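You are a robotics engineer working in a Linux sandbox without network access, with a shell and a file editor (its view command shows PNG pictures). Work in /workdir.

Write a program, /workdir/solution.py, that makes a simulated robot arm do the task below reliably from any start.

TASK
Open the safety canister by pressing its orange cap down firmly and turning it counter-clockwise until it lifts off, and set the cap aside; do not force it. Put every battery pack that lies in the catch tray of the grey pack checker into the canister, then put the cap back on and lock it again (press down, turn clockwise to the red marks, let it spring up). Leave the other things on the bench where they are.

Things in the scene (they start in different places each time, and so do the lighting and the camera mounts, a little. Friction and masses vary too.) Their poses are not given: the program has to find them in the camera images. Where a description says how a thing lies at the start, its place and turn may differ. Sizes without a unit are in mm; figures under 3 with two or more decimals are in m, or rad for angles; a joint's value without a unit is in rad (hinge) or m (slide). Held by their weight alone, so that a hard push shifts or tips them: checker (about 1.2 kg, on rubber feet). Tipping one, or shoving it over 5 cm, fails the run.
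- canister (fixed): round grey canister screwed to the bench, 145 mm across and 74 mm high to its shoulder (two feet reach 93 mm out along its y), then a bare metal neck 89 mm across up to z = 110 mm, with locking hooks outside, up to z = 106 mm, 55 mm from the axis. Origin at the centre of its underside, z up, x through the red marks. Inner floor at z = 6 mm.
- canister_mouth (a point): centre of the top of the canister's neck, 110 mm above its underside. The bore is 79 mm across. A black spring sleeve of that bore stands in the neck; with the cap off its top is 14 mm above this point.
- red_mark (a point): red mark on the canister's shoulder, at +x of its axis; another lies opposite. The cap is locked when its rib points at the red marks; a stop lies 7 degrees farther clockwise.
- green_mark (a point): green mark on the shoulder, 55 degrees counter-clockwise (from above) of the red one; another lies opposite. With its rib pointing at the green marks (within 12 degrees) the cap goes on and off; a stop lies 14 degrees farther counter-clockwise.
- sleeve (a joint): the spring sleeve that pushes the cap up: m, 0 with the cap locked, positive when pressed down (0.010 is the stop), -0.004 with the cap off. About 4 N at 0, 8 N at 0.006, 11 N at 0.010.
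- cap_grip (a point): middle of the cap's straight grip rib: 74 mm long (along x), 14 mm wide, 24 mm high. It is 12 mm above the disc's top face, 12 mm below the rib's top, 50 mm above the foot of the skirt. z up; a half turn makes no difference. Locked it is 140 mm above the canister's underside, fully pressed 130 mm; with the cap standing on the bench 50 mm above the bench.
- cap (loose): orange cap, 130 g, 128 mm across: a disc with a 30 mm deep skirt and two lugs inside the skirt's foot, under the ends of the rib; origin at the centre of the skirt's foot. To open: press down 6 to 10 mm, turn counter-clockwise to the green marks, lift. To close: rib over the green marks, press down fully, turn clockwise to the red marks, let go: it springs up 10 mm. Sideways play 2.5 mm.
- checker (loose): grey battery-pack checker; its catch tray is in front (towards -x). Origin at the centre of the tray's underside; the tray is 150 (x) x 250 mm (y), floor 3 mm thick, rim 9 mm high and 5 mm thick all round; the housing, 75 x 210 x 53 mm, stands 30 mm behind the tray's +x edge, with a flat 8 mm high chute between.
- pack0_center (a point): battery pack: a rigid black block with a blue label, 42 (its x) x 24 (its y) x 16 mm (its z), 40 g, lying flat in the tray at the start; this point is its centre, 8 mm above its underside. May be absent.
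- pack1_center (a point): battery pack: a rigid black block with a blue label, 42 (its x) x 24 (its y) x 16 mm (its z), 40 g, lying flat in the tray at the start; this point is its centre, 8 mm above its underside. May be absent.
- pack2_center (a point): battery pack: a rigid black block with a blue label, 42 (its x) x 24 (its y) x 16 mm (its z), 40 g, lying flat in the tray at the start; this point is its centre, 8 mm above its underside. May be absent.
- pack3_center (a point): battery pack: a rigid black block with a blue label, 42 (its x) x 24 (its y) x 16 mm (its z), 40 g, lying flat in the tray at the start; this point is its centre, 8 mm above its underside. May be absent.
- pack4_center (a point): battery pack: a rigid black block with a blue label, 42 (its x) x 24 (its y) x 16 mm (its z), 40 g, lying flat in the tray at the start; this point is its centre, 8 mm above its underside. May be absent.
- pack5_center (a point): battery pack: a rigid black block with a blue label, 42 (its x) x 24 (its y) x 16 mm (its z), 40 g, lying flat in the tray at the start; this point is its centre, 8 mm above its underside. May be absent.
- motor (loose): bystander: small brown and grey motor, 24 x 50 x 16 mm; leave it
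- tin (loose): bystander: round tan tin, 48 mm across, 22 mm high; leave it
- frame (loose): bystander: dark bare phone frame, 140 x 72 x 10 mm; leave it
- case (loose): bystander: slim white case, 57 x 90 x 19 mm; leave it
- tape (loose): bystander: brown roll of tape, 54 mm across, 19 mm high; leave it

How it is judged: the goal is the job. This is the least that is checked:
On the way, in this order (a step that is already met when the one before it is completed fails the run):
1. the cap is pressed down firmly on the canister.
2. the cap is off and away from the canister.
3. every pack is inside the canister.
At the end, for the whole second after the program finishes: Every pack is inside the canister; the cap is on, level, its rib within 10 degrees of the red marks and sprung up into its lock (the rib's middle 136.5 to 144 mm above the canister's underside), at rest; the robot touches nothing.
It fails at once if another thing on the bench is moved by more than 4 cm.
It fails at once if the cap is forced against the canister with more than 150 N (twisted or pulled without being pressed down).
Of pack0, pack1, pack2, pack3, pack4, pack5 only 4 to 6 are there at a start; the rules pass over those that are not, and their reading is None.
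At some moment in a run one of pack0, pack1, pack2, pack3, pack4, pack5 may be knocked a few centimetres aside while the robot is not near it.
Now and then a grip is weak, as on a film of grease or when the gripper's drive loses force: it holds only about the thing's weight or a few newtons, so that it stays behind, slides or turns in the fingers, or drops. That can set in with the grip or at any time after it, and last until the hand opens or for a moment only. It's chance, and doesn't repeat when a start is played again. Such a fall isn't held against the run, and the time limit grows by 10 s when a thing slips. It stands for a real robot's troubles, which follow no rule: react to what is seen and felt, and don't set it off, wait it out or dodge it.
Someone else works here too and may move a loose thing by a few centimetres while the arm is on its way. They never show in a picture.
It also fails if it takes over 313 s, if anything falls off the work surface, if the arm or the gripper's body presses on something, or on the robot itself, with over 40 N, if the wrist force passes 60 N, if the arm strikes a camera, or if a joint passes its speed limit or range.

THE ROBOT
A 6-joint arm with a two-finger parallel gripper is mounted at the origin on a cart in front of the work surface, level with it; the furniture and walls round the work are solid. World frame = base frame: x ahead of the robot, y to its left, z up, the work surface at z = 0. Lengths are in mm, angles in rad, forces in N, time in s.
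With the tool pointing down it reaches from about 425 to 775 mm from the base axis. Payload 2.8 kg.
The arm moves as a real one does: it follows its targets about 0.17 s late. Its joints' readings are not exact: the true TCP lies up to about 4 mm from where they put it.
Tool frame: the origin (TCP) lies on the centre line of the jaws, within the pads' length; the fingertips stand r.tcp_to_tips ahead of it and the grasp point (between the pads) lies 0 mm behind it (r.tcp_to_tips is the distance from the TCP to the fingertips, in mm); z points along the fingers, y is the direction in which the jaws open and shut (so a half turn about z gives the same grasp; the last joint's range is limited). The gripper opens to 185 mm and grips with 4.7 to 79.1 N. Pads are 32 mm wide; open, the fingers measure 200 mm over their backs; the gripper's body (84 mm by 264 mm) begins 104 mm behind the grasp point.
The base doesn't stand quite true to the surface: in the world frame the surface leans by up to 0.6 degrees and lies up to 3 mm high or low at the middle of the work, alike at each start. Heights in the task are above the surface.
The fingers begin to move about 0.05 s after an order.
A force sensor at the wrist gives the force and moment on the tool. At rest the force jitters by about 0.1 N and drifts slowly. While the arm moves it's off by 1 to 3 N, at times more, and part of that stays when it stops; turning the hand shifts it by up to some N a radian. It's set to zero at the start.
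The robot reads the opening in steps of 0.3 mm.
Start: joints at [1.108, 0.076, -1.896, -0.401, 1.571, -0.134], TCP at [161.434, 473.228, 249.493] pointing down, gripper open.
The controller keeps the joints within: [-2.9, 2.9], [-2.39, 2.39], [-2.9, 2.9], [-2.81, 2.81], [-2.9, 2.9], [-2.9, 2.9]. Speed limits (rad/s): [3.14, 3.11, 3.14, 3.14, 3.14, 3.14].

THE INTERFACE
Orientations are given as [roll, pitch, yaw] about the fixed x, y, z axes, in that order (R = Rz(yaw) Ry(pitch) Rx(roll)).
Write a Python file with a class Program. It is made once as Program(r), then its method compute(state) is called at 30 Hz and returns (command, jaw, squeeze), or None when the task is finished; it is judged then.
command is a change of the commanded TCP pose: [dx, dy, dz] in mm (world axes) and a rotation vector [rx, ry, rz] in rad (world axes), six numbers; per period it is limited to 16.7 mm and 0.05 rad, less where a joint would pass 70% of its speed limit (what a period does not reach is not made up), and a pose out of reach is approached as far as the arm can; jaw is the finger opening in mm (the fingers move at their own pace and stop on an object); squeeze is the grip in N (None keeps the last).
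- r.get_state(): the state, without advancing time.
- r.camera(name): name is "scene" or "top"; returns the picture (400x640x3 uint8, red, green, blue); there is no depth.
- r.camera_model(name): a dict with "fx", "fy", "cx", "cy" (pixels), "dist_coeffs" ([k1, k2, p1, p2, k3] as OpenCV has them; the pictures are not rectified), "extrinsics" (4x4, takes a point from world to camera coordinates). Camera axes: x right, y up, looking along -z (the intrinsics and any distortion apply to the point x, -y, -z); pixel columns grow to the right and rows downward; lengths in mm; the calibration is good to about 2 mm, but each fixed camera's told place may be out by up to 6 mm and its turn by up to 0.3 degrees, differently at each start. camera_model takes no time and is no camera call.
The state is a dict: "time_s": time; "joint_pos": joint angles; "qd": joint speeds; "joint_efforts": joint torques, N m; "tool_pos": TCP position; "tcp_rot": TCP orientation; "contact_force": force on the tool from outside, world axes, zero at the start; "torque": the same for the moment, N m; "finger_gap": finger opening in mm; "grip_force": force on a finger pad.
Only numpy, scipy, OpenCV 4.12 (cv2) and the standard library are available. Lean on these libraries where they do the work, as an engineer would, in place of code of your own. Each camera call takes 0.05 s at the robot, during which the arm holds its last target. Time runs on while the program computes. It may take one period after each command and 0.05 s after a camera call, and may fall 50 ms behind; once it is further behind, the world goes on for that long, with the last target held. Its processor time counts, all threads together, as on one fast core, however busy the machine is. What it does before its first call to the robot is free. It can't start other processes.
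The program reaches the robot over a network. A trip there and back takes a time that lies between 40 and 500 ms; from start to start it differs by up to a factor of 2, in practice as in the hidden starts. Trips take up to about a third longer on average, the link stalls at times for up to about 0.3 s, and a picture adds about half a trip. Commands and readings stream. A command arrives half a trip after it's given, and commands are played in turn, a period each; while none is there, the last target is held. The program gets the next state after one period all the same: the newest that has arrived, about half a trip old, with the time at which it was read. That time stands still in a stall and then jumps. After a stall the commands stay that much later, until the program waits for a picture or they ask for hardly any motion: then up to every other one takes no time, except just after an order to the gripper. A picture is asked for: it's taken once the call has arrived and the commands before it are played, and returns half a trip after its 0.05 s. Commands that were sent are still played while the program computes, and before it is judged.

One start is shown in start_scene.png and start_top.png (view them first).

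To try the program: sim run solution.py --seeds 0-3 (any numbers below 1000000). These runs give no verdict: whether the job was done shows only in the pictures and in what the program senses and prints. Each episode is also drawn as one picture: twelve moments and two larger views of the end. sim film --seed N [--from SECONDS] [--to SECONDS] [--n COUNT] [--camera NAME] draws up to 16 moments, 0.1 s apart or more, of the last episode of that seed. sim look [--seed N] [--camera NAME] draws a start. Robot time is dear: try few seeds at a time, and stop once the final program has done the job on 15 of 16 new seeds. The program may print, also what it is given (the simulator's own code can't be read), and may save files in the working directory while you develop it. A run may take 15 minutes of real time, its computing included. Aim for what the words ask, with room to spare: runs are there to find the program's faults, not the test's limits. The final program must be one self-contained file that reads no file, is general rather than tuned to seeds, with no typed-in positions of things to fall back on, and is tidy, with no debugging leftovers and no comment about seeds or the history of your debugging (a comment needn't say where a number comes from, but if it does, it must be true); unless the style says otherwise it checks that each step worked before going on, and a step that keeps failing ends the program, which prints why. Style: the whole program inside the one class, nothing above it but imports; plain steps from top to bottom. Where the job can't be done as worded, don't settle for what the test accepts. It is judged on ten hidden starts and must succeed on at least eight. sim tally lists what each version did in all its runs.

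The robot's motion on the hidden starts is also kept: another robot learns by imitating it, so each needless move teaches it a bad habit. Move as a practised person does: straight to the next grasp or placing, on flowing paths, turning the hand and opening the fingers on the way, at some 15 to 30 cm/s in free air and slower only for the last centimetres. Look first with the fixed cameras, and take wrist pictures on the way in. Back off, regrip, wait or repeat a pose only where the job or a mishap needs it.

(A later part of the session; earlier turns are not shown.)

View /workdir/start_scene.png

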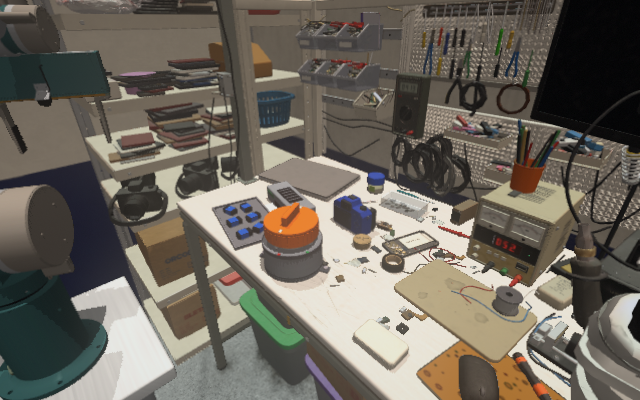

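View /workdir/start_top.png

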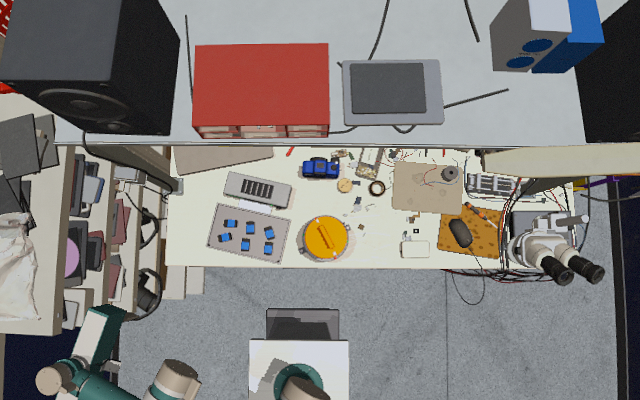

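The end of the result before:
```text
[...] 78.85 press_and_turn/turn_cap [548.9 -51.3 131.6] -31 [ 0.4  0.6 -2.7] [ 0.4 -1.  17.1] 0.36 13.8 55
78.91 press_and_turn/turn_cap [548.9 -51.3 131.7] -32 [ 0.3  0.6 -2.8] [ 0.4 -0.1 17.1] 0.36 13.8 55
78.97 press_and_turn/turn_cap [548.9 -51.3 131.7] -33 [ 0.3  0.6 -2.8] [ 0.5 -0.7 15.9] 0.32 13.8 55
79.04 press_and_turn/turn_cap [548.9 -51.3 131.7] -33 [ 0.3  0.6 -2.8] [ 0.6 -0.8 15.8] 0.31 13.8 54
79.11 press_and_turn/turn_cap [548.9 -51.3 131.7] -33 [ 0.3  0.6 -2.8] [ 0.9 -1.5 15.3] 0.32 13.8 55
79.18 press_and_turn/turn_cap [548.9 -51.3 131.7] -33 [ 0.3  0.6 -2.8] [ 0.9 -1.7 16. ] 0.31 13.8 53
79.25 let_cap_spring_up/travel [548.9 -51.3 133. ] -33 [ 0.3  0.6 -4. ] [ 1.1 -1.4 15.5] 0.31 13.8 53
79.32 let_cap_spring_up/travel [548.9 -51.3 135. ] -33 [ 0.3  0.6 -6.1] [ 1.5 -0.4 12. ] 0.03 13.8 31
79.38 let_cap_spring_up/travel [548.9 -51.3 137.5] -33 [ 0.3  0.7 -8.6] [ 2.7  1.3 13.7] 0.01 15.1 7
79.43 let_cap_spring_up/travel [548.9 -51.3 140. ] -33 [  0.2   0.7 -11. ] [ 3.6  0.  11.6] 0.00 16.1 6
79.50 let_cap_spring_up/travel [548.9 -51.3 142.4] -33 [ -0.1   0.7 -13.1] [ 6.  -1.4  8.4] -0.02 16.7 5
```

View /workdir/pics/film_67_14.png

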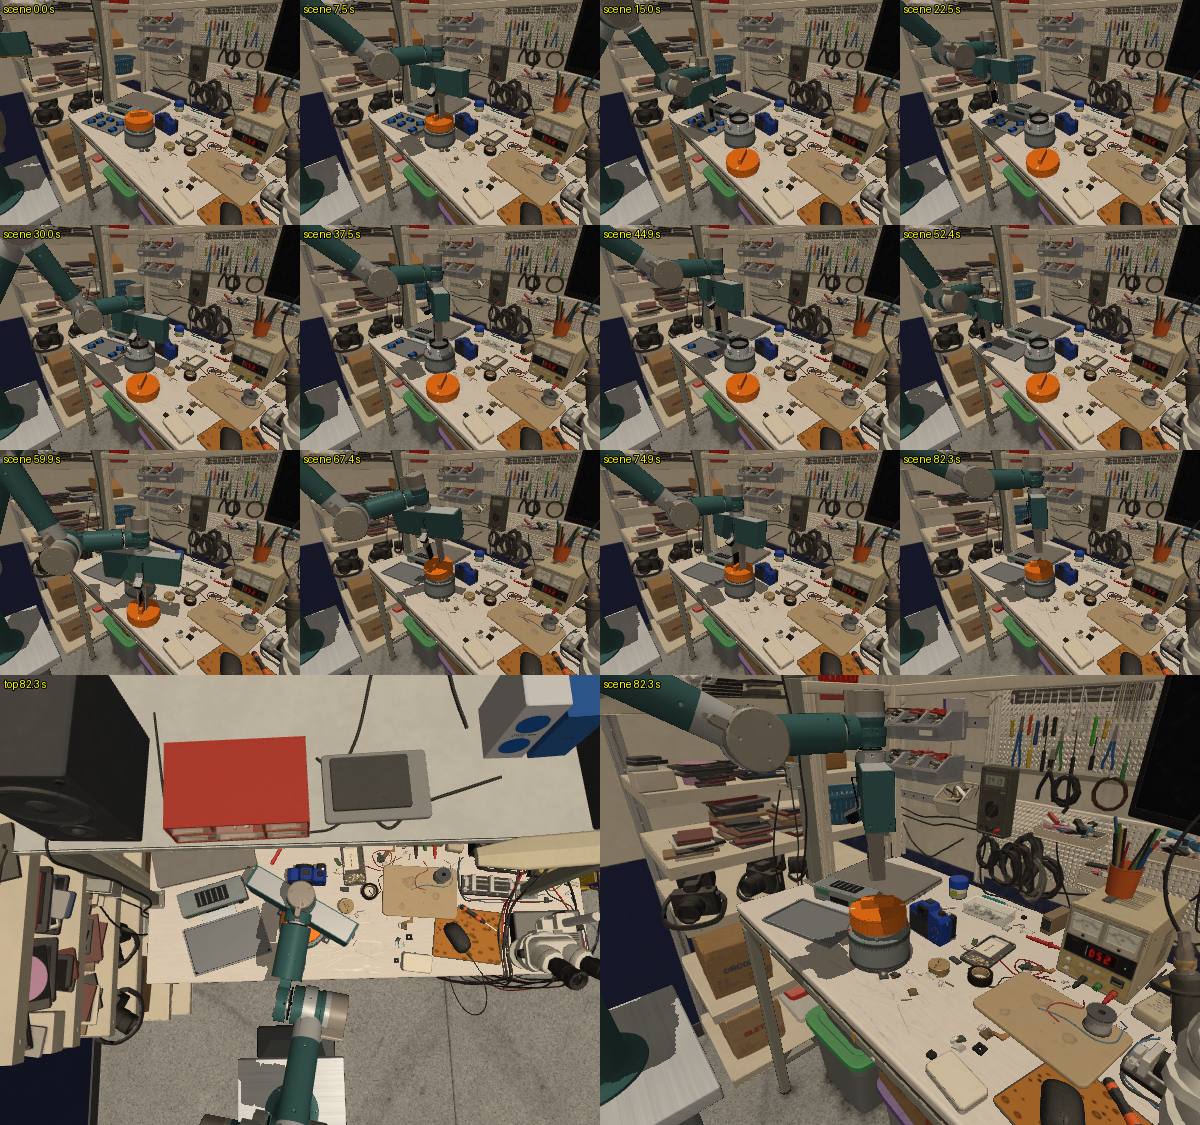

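```bash
cd /workdir && sed -i '/self\.dbg = /d' solution.py && python3 - <<'E'
import ast
t=ast.parse(open('solution.py').read())
for f in ast.walk(t):
    if isinstance(f,ast.FunctionDef):
        st={n.id for n in ast.walk(f) if isinstance(n,ast.Name) and isinstance(n.ctx,ast.Store)}|{a.arg for a in f.args.args}
        ld={n.id for n in ast.walk(f) if isinstance(n,ast.Name) and isinstance(n.ctx,ast.Load)}
        if st-ld-{'_'}: print(f.name,st-ld)
src=open('solution.py').read()
import re
c=t.body[-1]
for n in c.body:
    names=[n.name] if hasattr(n,'name') else [x.id for x in ast.walk(n) if isinstance(x,ast.Name) and isinstance(x.ctx,ast.Store)]
    for k in names:
        if 'self.'+k not in src: print('unused',k)
E
awk 'length>120' solution.py; sim run solution.py --seeds 100-103
```

```text
move_map {'xy'}
unused __init__
unused compute
seed 100: ran (67.08 s, 0.45 s of it while the program computed)
  peaks (forces smoothed over 0.04 s; joint_speed as a share of its limit): {'wrist_N': 26.4, 'joint_speed': 0.36}; upsets: ['pack5 knocked at 8.1 s']
  printed:
    At 7.8 s: the grip is weak.
    At 13.5 s: a pack has been moved.
    Done: 6 packs in the canister, cap locked.
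seed 101: ran (54.43 s, 0.37 s of it while the program computed)
  peaks (forces smoothed over 0.04 s; joint_speed as a share of its limit): {'wrist_N': 26.04, 'joint_speed': 0.39}; upsets: ['pack1 knocked at 30.6 s']
  printed:
    Done: 4 packs in the canister, cap locked.
seed 102: ran (55.37 s, 0.37 s of it while the program computed)
  peaks (forces smoothed over 0.04 s; joint_speed as a share of its limit): {'wrist_N': 28.5, 'joint_speed': 0.36}; upsets: ['pack4 knocked at 10.8 s']
  printed:
    At 13.6 s: a pack has been moved.
    Done: 4 packs in the canister, cap locked.
seed 103: ran (55.98 s, 0.32 s of it while the program computed)
  peaks (forces smoothed over 0.04 s; joint_speed as a share of its limit): {'wrist_N': 32.66, 'joint_speed': 0.43}; upsets: ['pack4 knocked at 23.3 s']
  printed:
    Done: 4 packs in the canister, cap locked.
seed 100 drawn, picture: /workdir/pics/film_71_100.png
seed 101 drawn, picture: /workdir/pics/film_71_101.png
seed 102 drawn, picture: /workdir/pics/film_71_102.png
seed 103 drawn, picture: /workdir/pics/film_71_103.png
4 run
```

```bash
cd /workdir && cat > ends.py <<'E'
import sys,glob,cv2,numpy as np
T=[]
for s in sys.argv[1:]:
    f=max(glob.glob('pics/film_*_%s.png'%s),key=lambda f:int(f.split('_')[1]));im=cv2.imread(f)
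    a=cv2.resize(im[75:215,50:260],(450,300),interpolation=cv2.INTER_CUBIC)
    b=cv2.resize(im[825:1105,700:1120],(450,300));c=cv2.resize(im[825:1025,130:430],(450,300),interpolation=cv2.INTER_CUBIC)
    cv2.putText(a,s,(5,25),0,.9,(0,255,255),2);T.append(np.hstack([a,b,c]))
cv2.imwrite('t.png',np.vstack(T))
E
python3 ends.py 100 101 102 103
```

View /workdir/t.png

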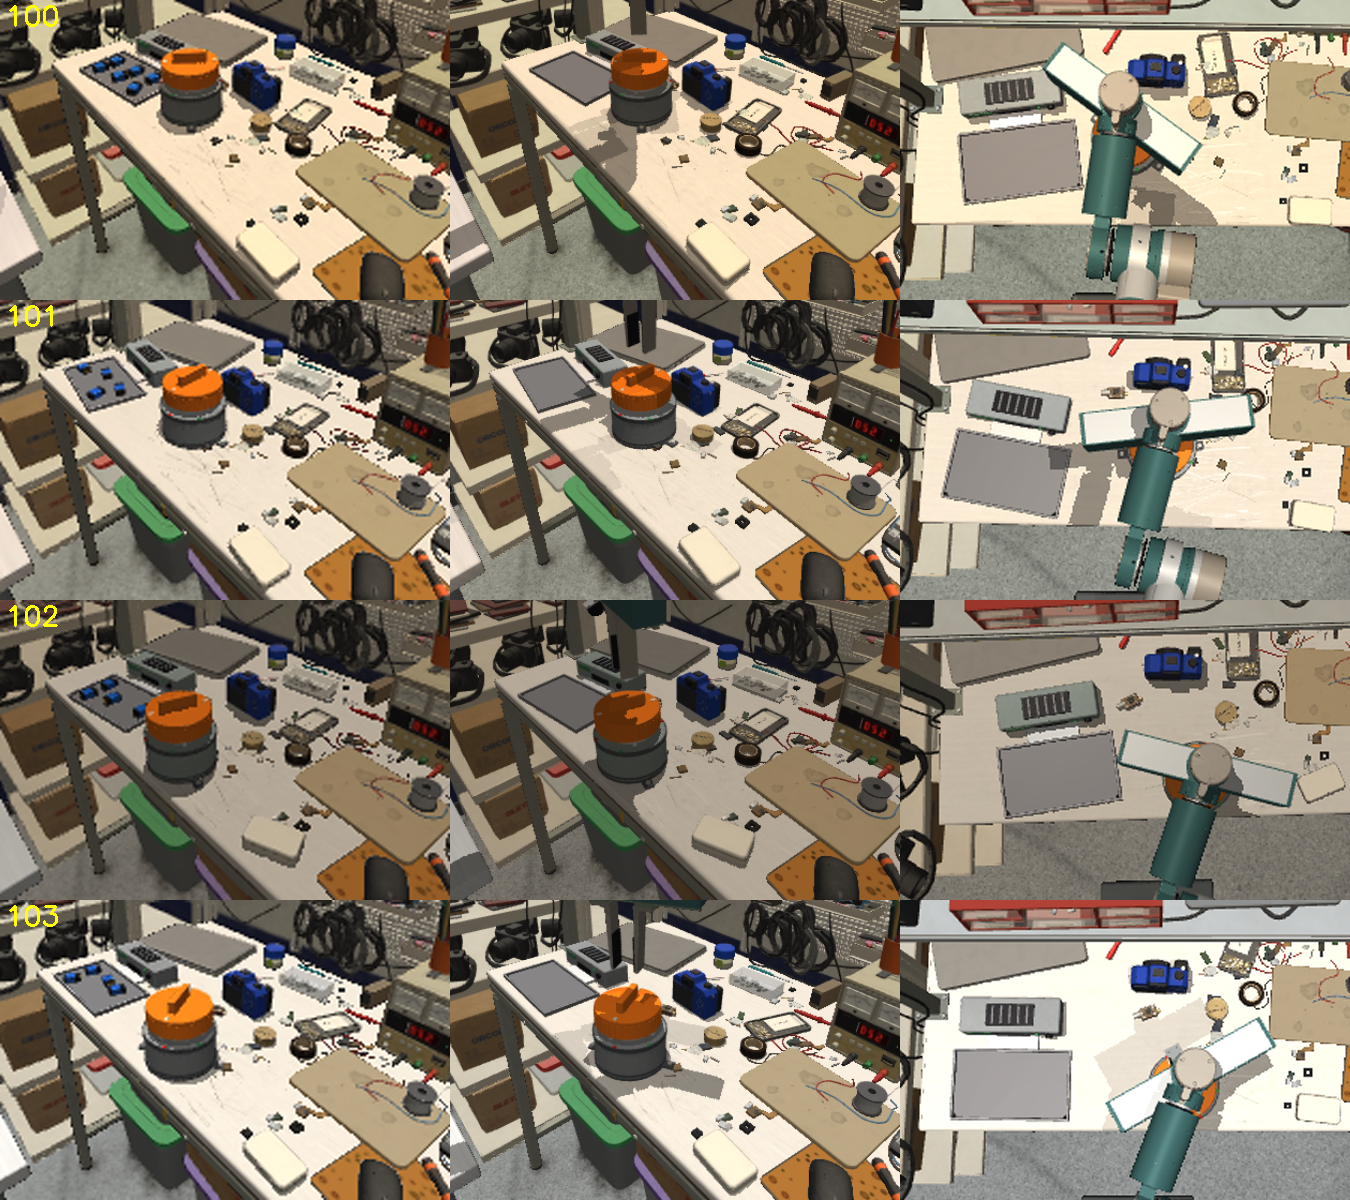

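```bash
cd /workdir && sim run solution.py --seeds 104-107 | sed 's/(forces smoothed.*limit)//' && python3 ends.py 104 105 106 107
```

View /workdir/t.png

```text
seed 104: ran (52.23 s, 0.27 s of it while the program computed)
  peaks : {'wrist_N': 25.19, 'joint_speed': 0.43}; upsets: ['pack0 knocked at 29.0 s']
  printed:
    Done: 4 packs in the canister, cap locked.
seed 105: ran (66.65 s, 0.33 s of it while the program computed)
  peaks : {'wrist_N': 25.49, 'joint_speed': 0.41}; upsets: ['pack2 knocked at 29.8 s']
  printed:
    At 49.4 s: the grip is weak.
    Done: 6 packs in the canister, cap locked.
seed 106: ran (64.91 s, 0.27 s of it while the program computed)
  peaks : {'wrist_N': 29.61, 'joint_speed': 0.37}; upsets: ['pack1 knocked at 46.2 s']
  printed:
    Done: 6 packs in the canister, cap locked.
seed 107: ran (57.63 s, 0.36 s of it while the program computed)
  peaks : {'wrist_N': 29.09, 'joint_speed': 0.44}
  printed:
    At 15.2 s: the grip is weak.
    At 16.9 s: the grip is weak.
    At 25.7 s: the grip is weak.
    Done: 4 packs in the canister, cap locked.
seed 104 drawn, picture: /workdir/pics/film_75_104.png
seed 105 drawn, picture: /workdir/pics/film_75_105.png
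seed 106 drawn, picture: /workdir/pics/film_75_106.png
seed 107 drawn, picture: /workdir/pics/film_75_107.png
4 run
```

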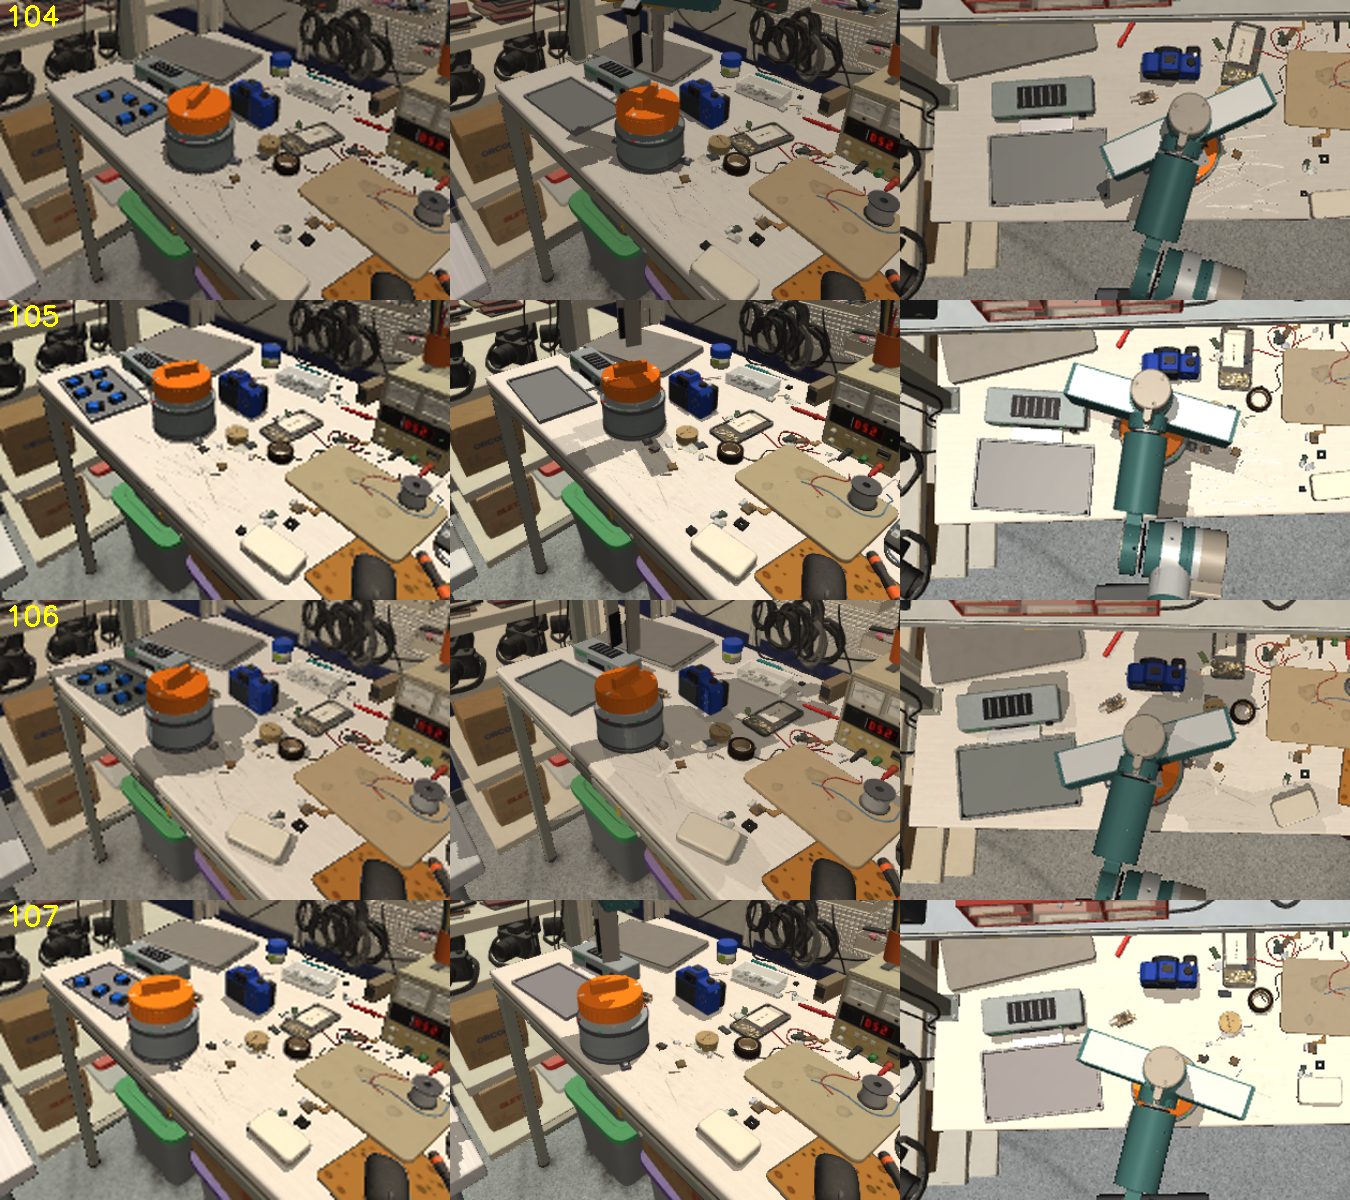

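```bash
cd /workdir && sim run solution.py --seeds 108-111 | sed 's/(forces smoothed.*limit)//' && python3 ends.py 108 109 110 111
```

View /workdir/t.png

```text
seed 108: ran (66.03 s, 0.38 s of it while the program computed)
  peaks : {'wrist_N': 25.86, 'joint_speed': 0.39}
  printed:
    Done: 6 packs in the canister, cap locked.
seed 109: ran (59.5 s, 0.3 s of it while the program computed)
  peaks : {'wrist_N': 28.83, 'joint_speed': 0.37}
  printed:
    At 7.9 s: the grip is weak.
    Done: 5 packs in the canister, cap locked.
seed 110: ran (61.14 s, 0.33 s of it while the program computed)
  peaks : {'wrist_N': 29.6, 'joint_speed': 0.44}; upsets: ['pack3 knocked at 48.9 s']
  printed:
    Done: 5 packs in the canister, cap locked.
seed 111: ran (58.54 s, 0.24 s of it while the program computed)
  peaks : {'wrist_N': 37.07, 'joint_speed': 0.45}; upsets: ['pack0 knocked at 19.4 s']
  printed:
    At 41.8 s: the cap has been moved.
    Done: 4 packs in the canister, cap locked.
seed 108 drawn, picture: /workdir/pics/film_79_108.png
seed 109 drawn, picture: /workdir/pics/film_79_109.png
seed 110 drawn, picture: /workdir/pics/film_79_110.png
seed 111 drawn, picture: /workdir/pics/film_79_111.png
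4 run
```

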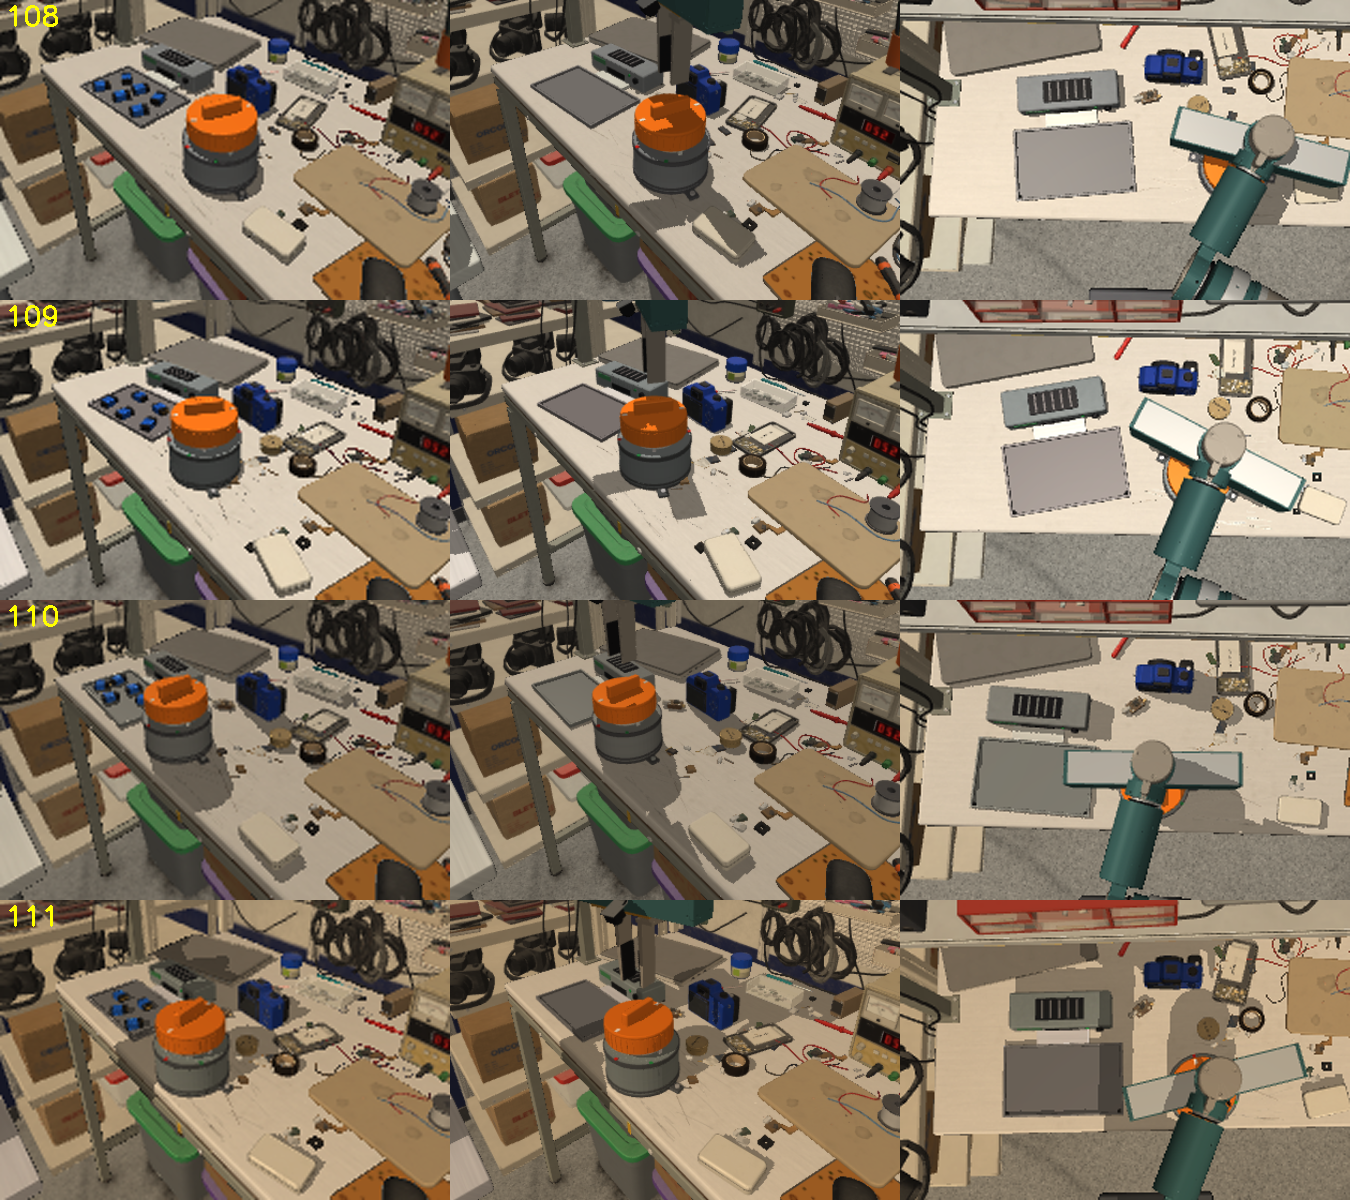

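```bash
cd /workdir && sim film --seed 111 --from 36 --to 51 --n 16 --camera scene; sim run solution.py --seeds 112-115 | sed 's/(forces smoothed.*limit)//' && python3 ends.py 112 113 114 115
```

View /workdir/t.png

```text
picture: /workdir/pics/part_3_111.png
seed 112: ran (64.65 s, 0.4 s of it while the program computed)
  peaks : {'wrist_N': 28.71, 'joint_speed': 0.36}; upsets: ['pack0 knocked at 55.8 s']
  printed:
    Done: 6 packs in the canister, cap locked.
seed 113: ran (53.89 s, 0.26 s of it while the program computed)
  peaks : {'wrist_N': 28.55, 'joint_speed': 0.39}
  printed:
    Done: 4 packs in the canister, cap locked.
seed 114: ran (68.53 s, 0.38 s of it while the program computed)
  peaks : {'wrist_N': 25.75, 'joint_speed': 0.43}; upsets: ['pack1 knocked at 8.9 s']
  printed:
    At 35.0 s: the load slipped out of the fingers.
    Done: 6 packs in the canister, cap locked.
seed 115: ran (68.31 s, 0.34 s of it while the program computed)
  peaks : {'wrist_N': 29.97, 'joint_speed': 0.41}; upsets: ['pack0 knocked at 34.1 s']
  printed:
    At 14.2 s: the grip is weak.
    At 37.2 s: a pack has been moved.
    At 57.5 s: the grip is weak.
    Done: 5 packs in the canister, cap locked.
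seed 112 drawn, picture: /workdir/pics/film_83_112.png
seed 113 drawn, picture: /workdir/pics/film_83_113.png
seed 114 drawn, picture: /workdir/pics/film_83_114.png
seed 115 drawn, picture: /workdir/pics/film_83_115.png
4 run
```

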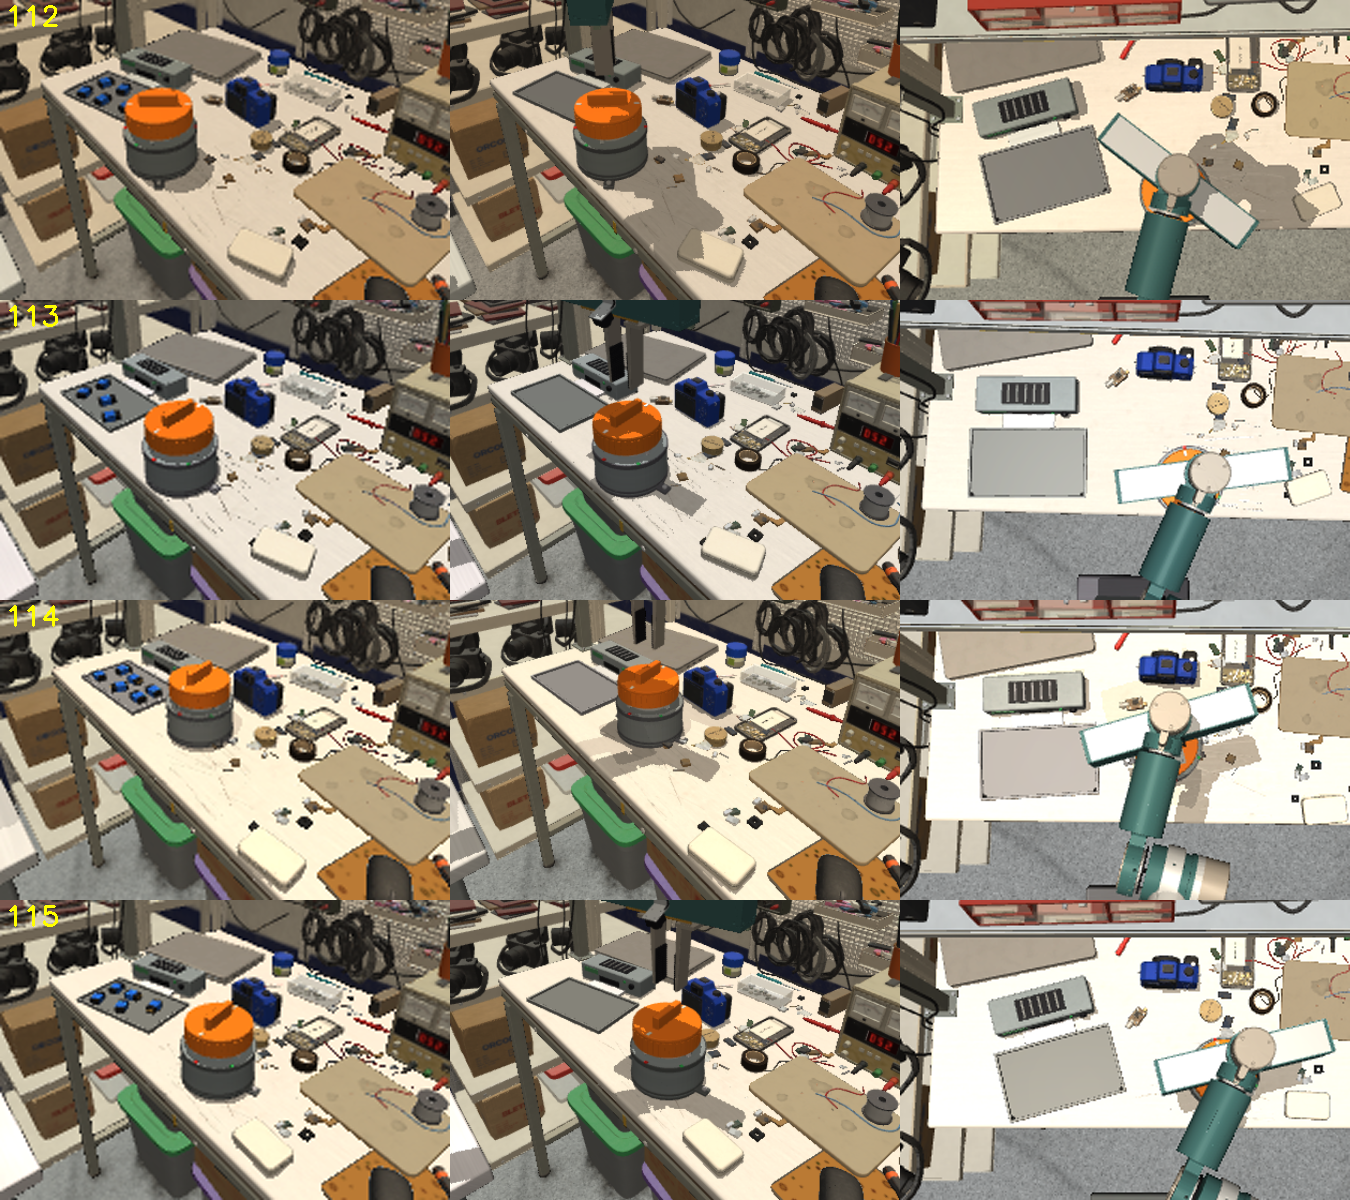

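View /workdir/pics/part_3_111.png

```bash
cd /workdir && sim film --seed 114 --from 33 --to 40 --n 12 --camera top; sim tally; grep -n -i "seed\|dbg\|open(" solution.py; head -8 solution.py
```

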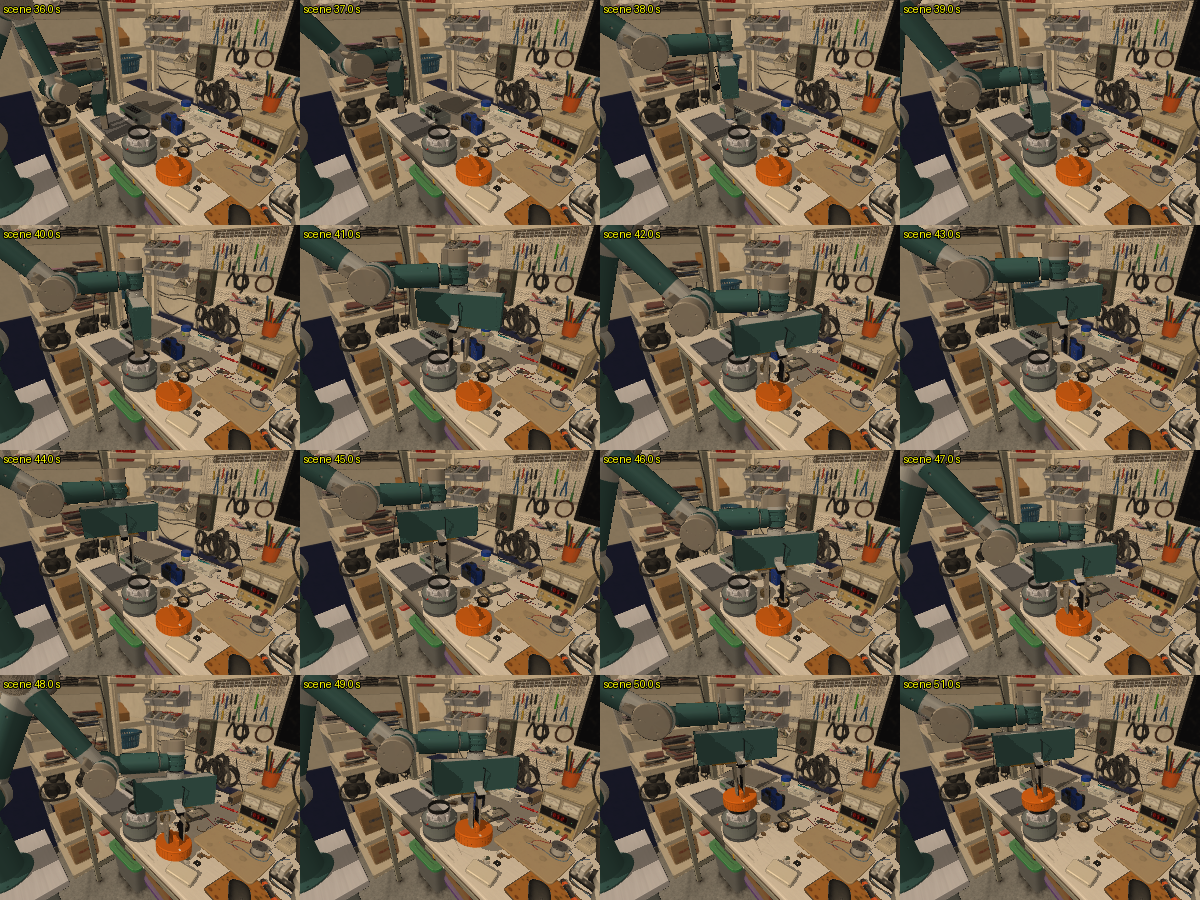

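```text
picture: /workdir/pics/part_4_114.png
versions 1-2: 41 runs
version 3, e2.py: 3 runs, on seeds 1-3; peak wrist force 45 N, highest fall 0 mm
version 4, dev.py: 1 runs, on seeds 3; peak wrist force 33 N, highest fall 3 mm
version 5, dev.py: 3 runs, on seeds 0-2; peak wrist force 40 N, highest fall 3 mm
version 6, dev.py: 5 runs, on seeds 1,10,21,23,37; peak wrist force 56 N, highest fall 10 mm
version 7, dev.py: 4 runs, on seeds 1,9-10,37; peak wrist force 30 N, highest fall 3 mm
version 8, dev.py: 2 runs, on seeds 5,12; peak wrist force 63 N, highest fall 107 mm
version 9, dev.py: 2 runs, on seeds 16,18; peak wrist force 29 N, highest fall 102 mm
version 10, dev.py: 3 runs, on seeds 5,14,20; peak wrist force 63 N, highest fall 106 mm
version 11, dev.py: 1 runs, on seeds 5; peak wrist force 25 N, highest fall 115 mm
version 12, dev.py: 1 runs, on seeds 14; peak wrist force 61 N, highest fall 103 mm
version 13, dev.py: 1 runs, on seeds 14; peak wrist force 39 N, highest fall 113 mm
version 14, solution.py as it stands: 16 runs, on seeds 100-115; peak wrist force 37 N, highest fall 27 mm
import cv2
import numpy as np
from scipy import ndimage, optimize
from scipy.spatial.transform import Rotation


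class Program:
    """Opens the canister, fills it with the packs from the tray and locks it again.
```

View /workdir/pics/part_4_114.png

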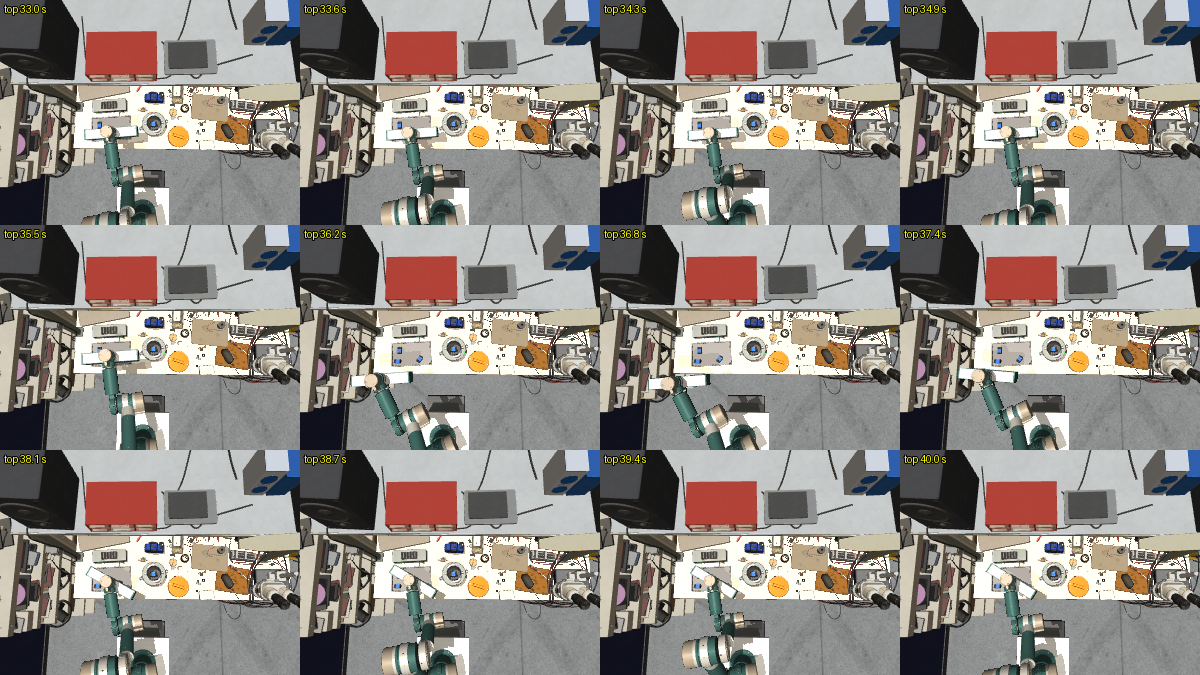

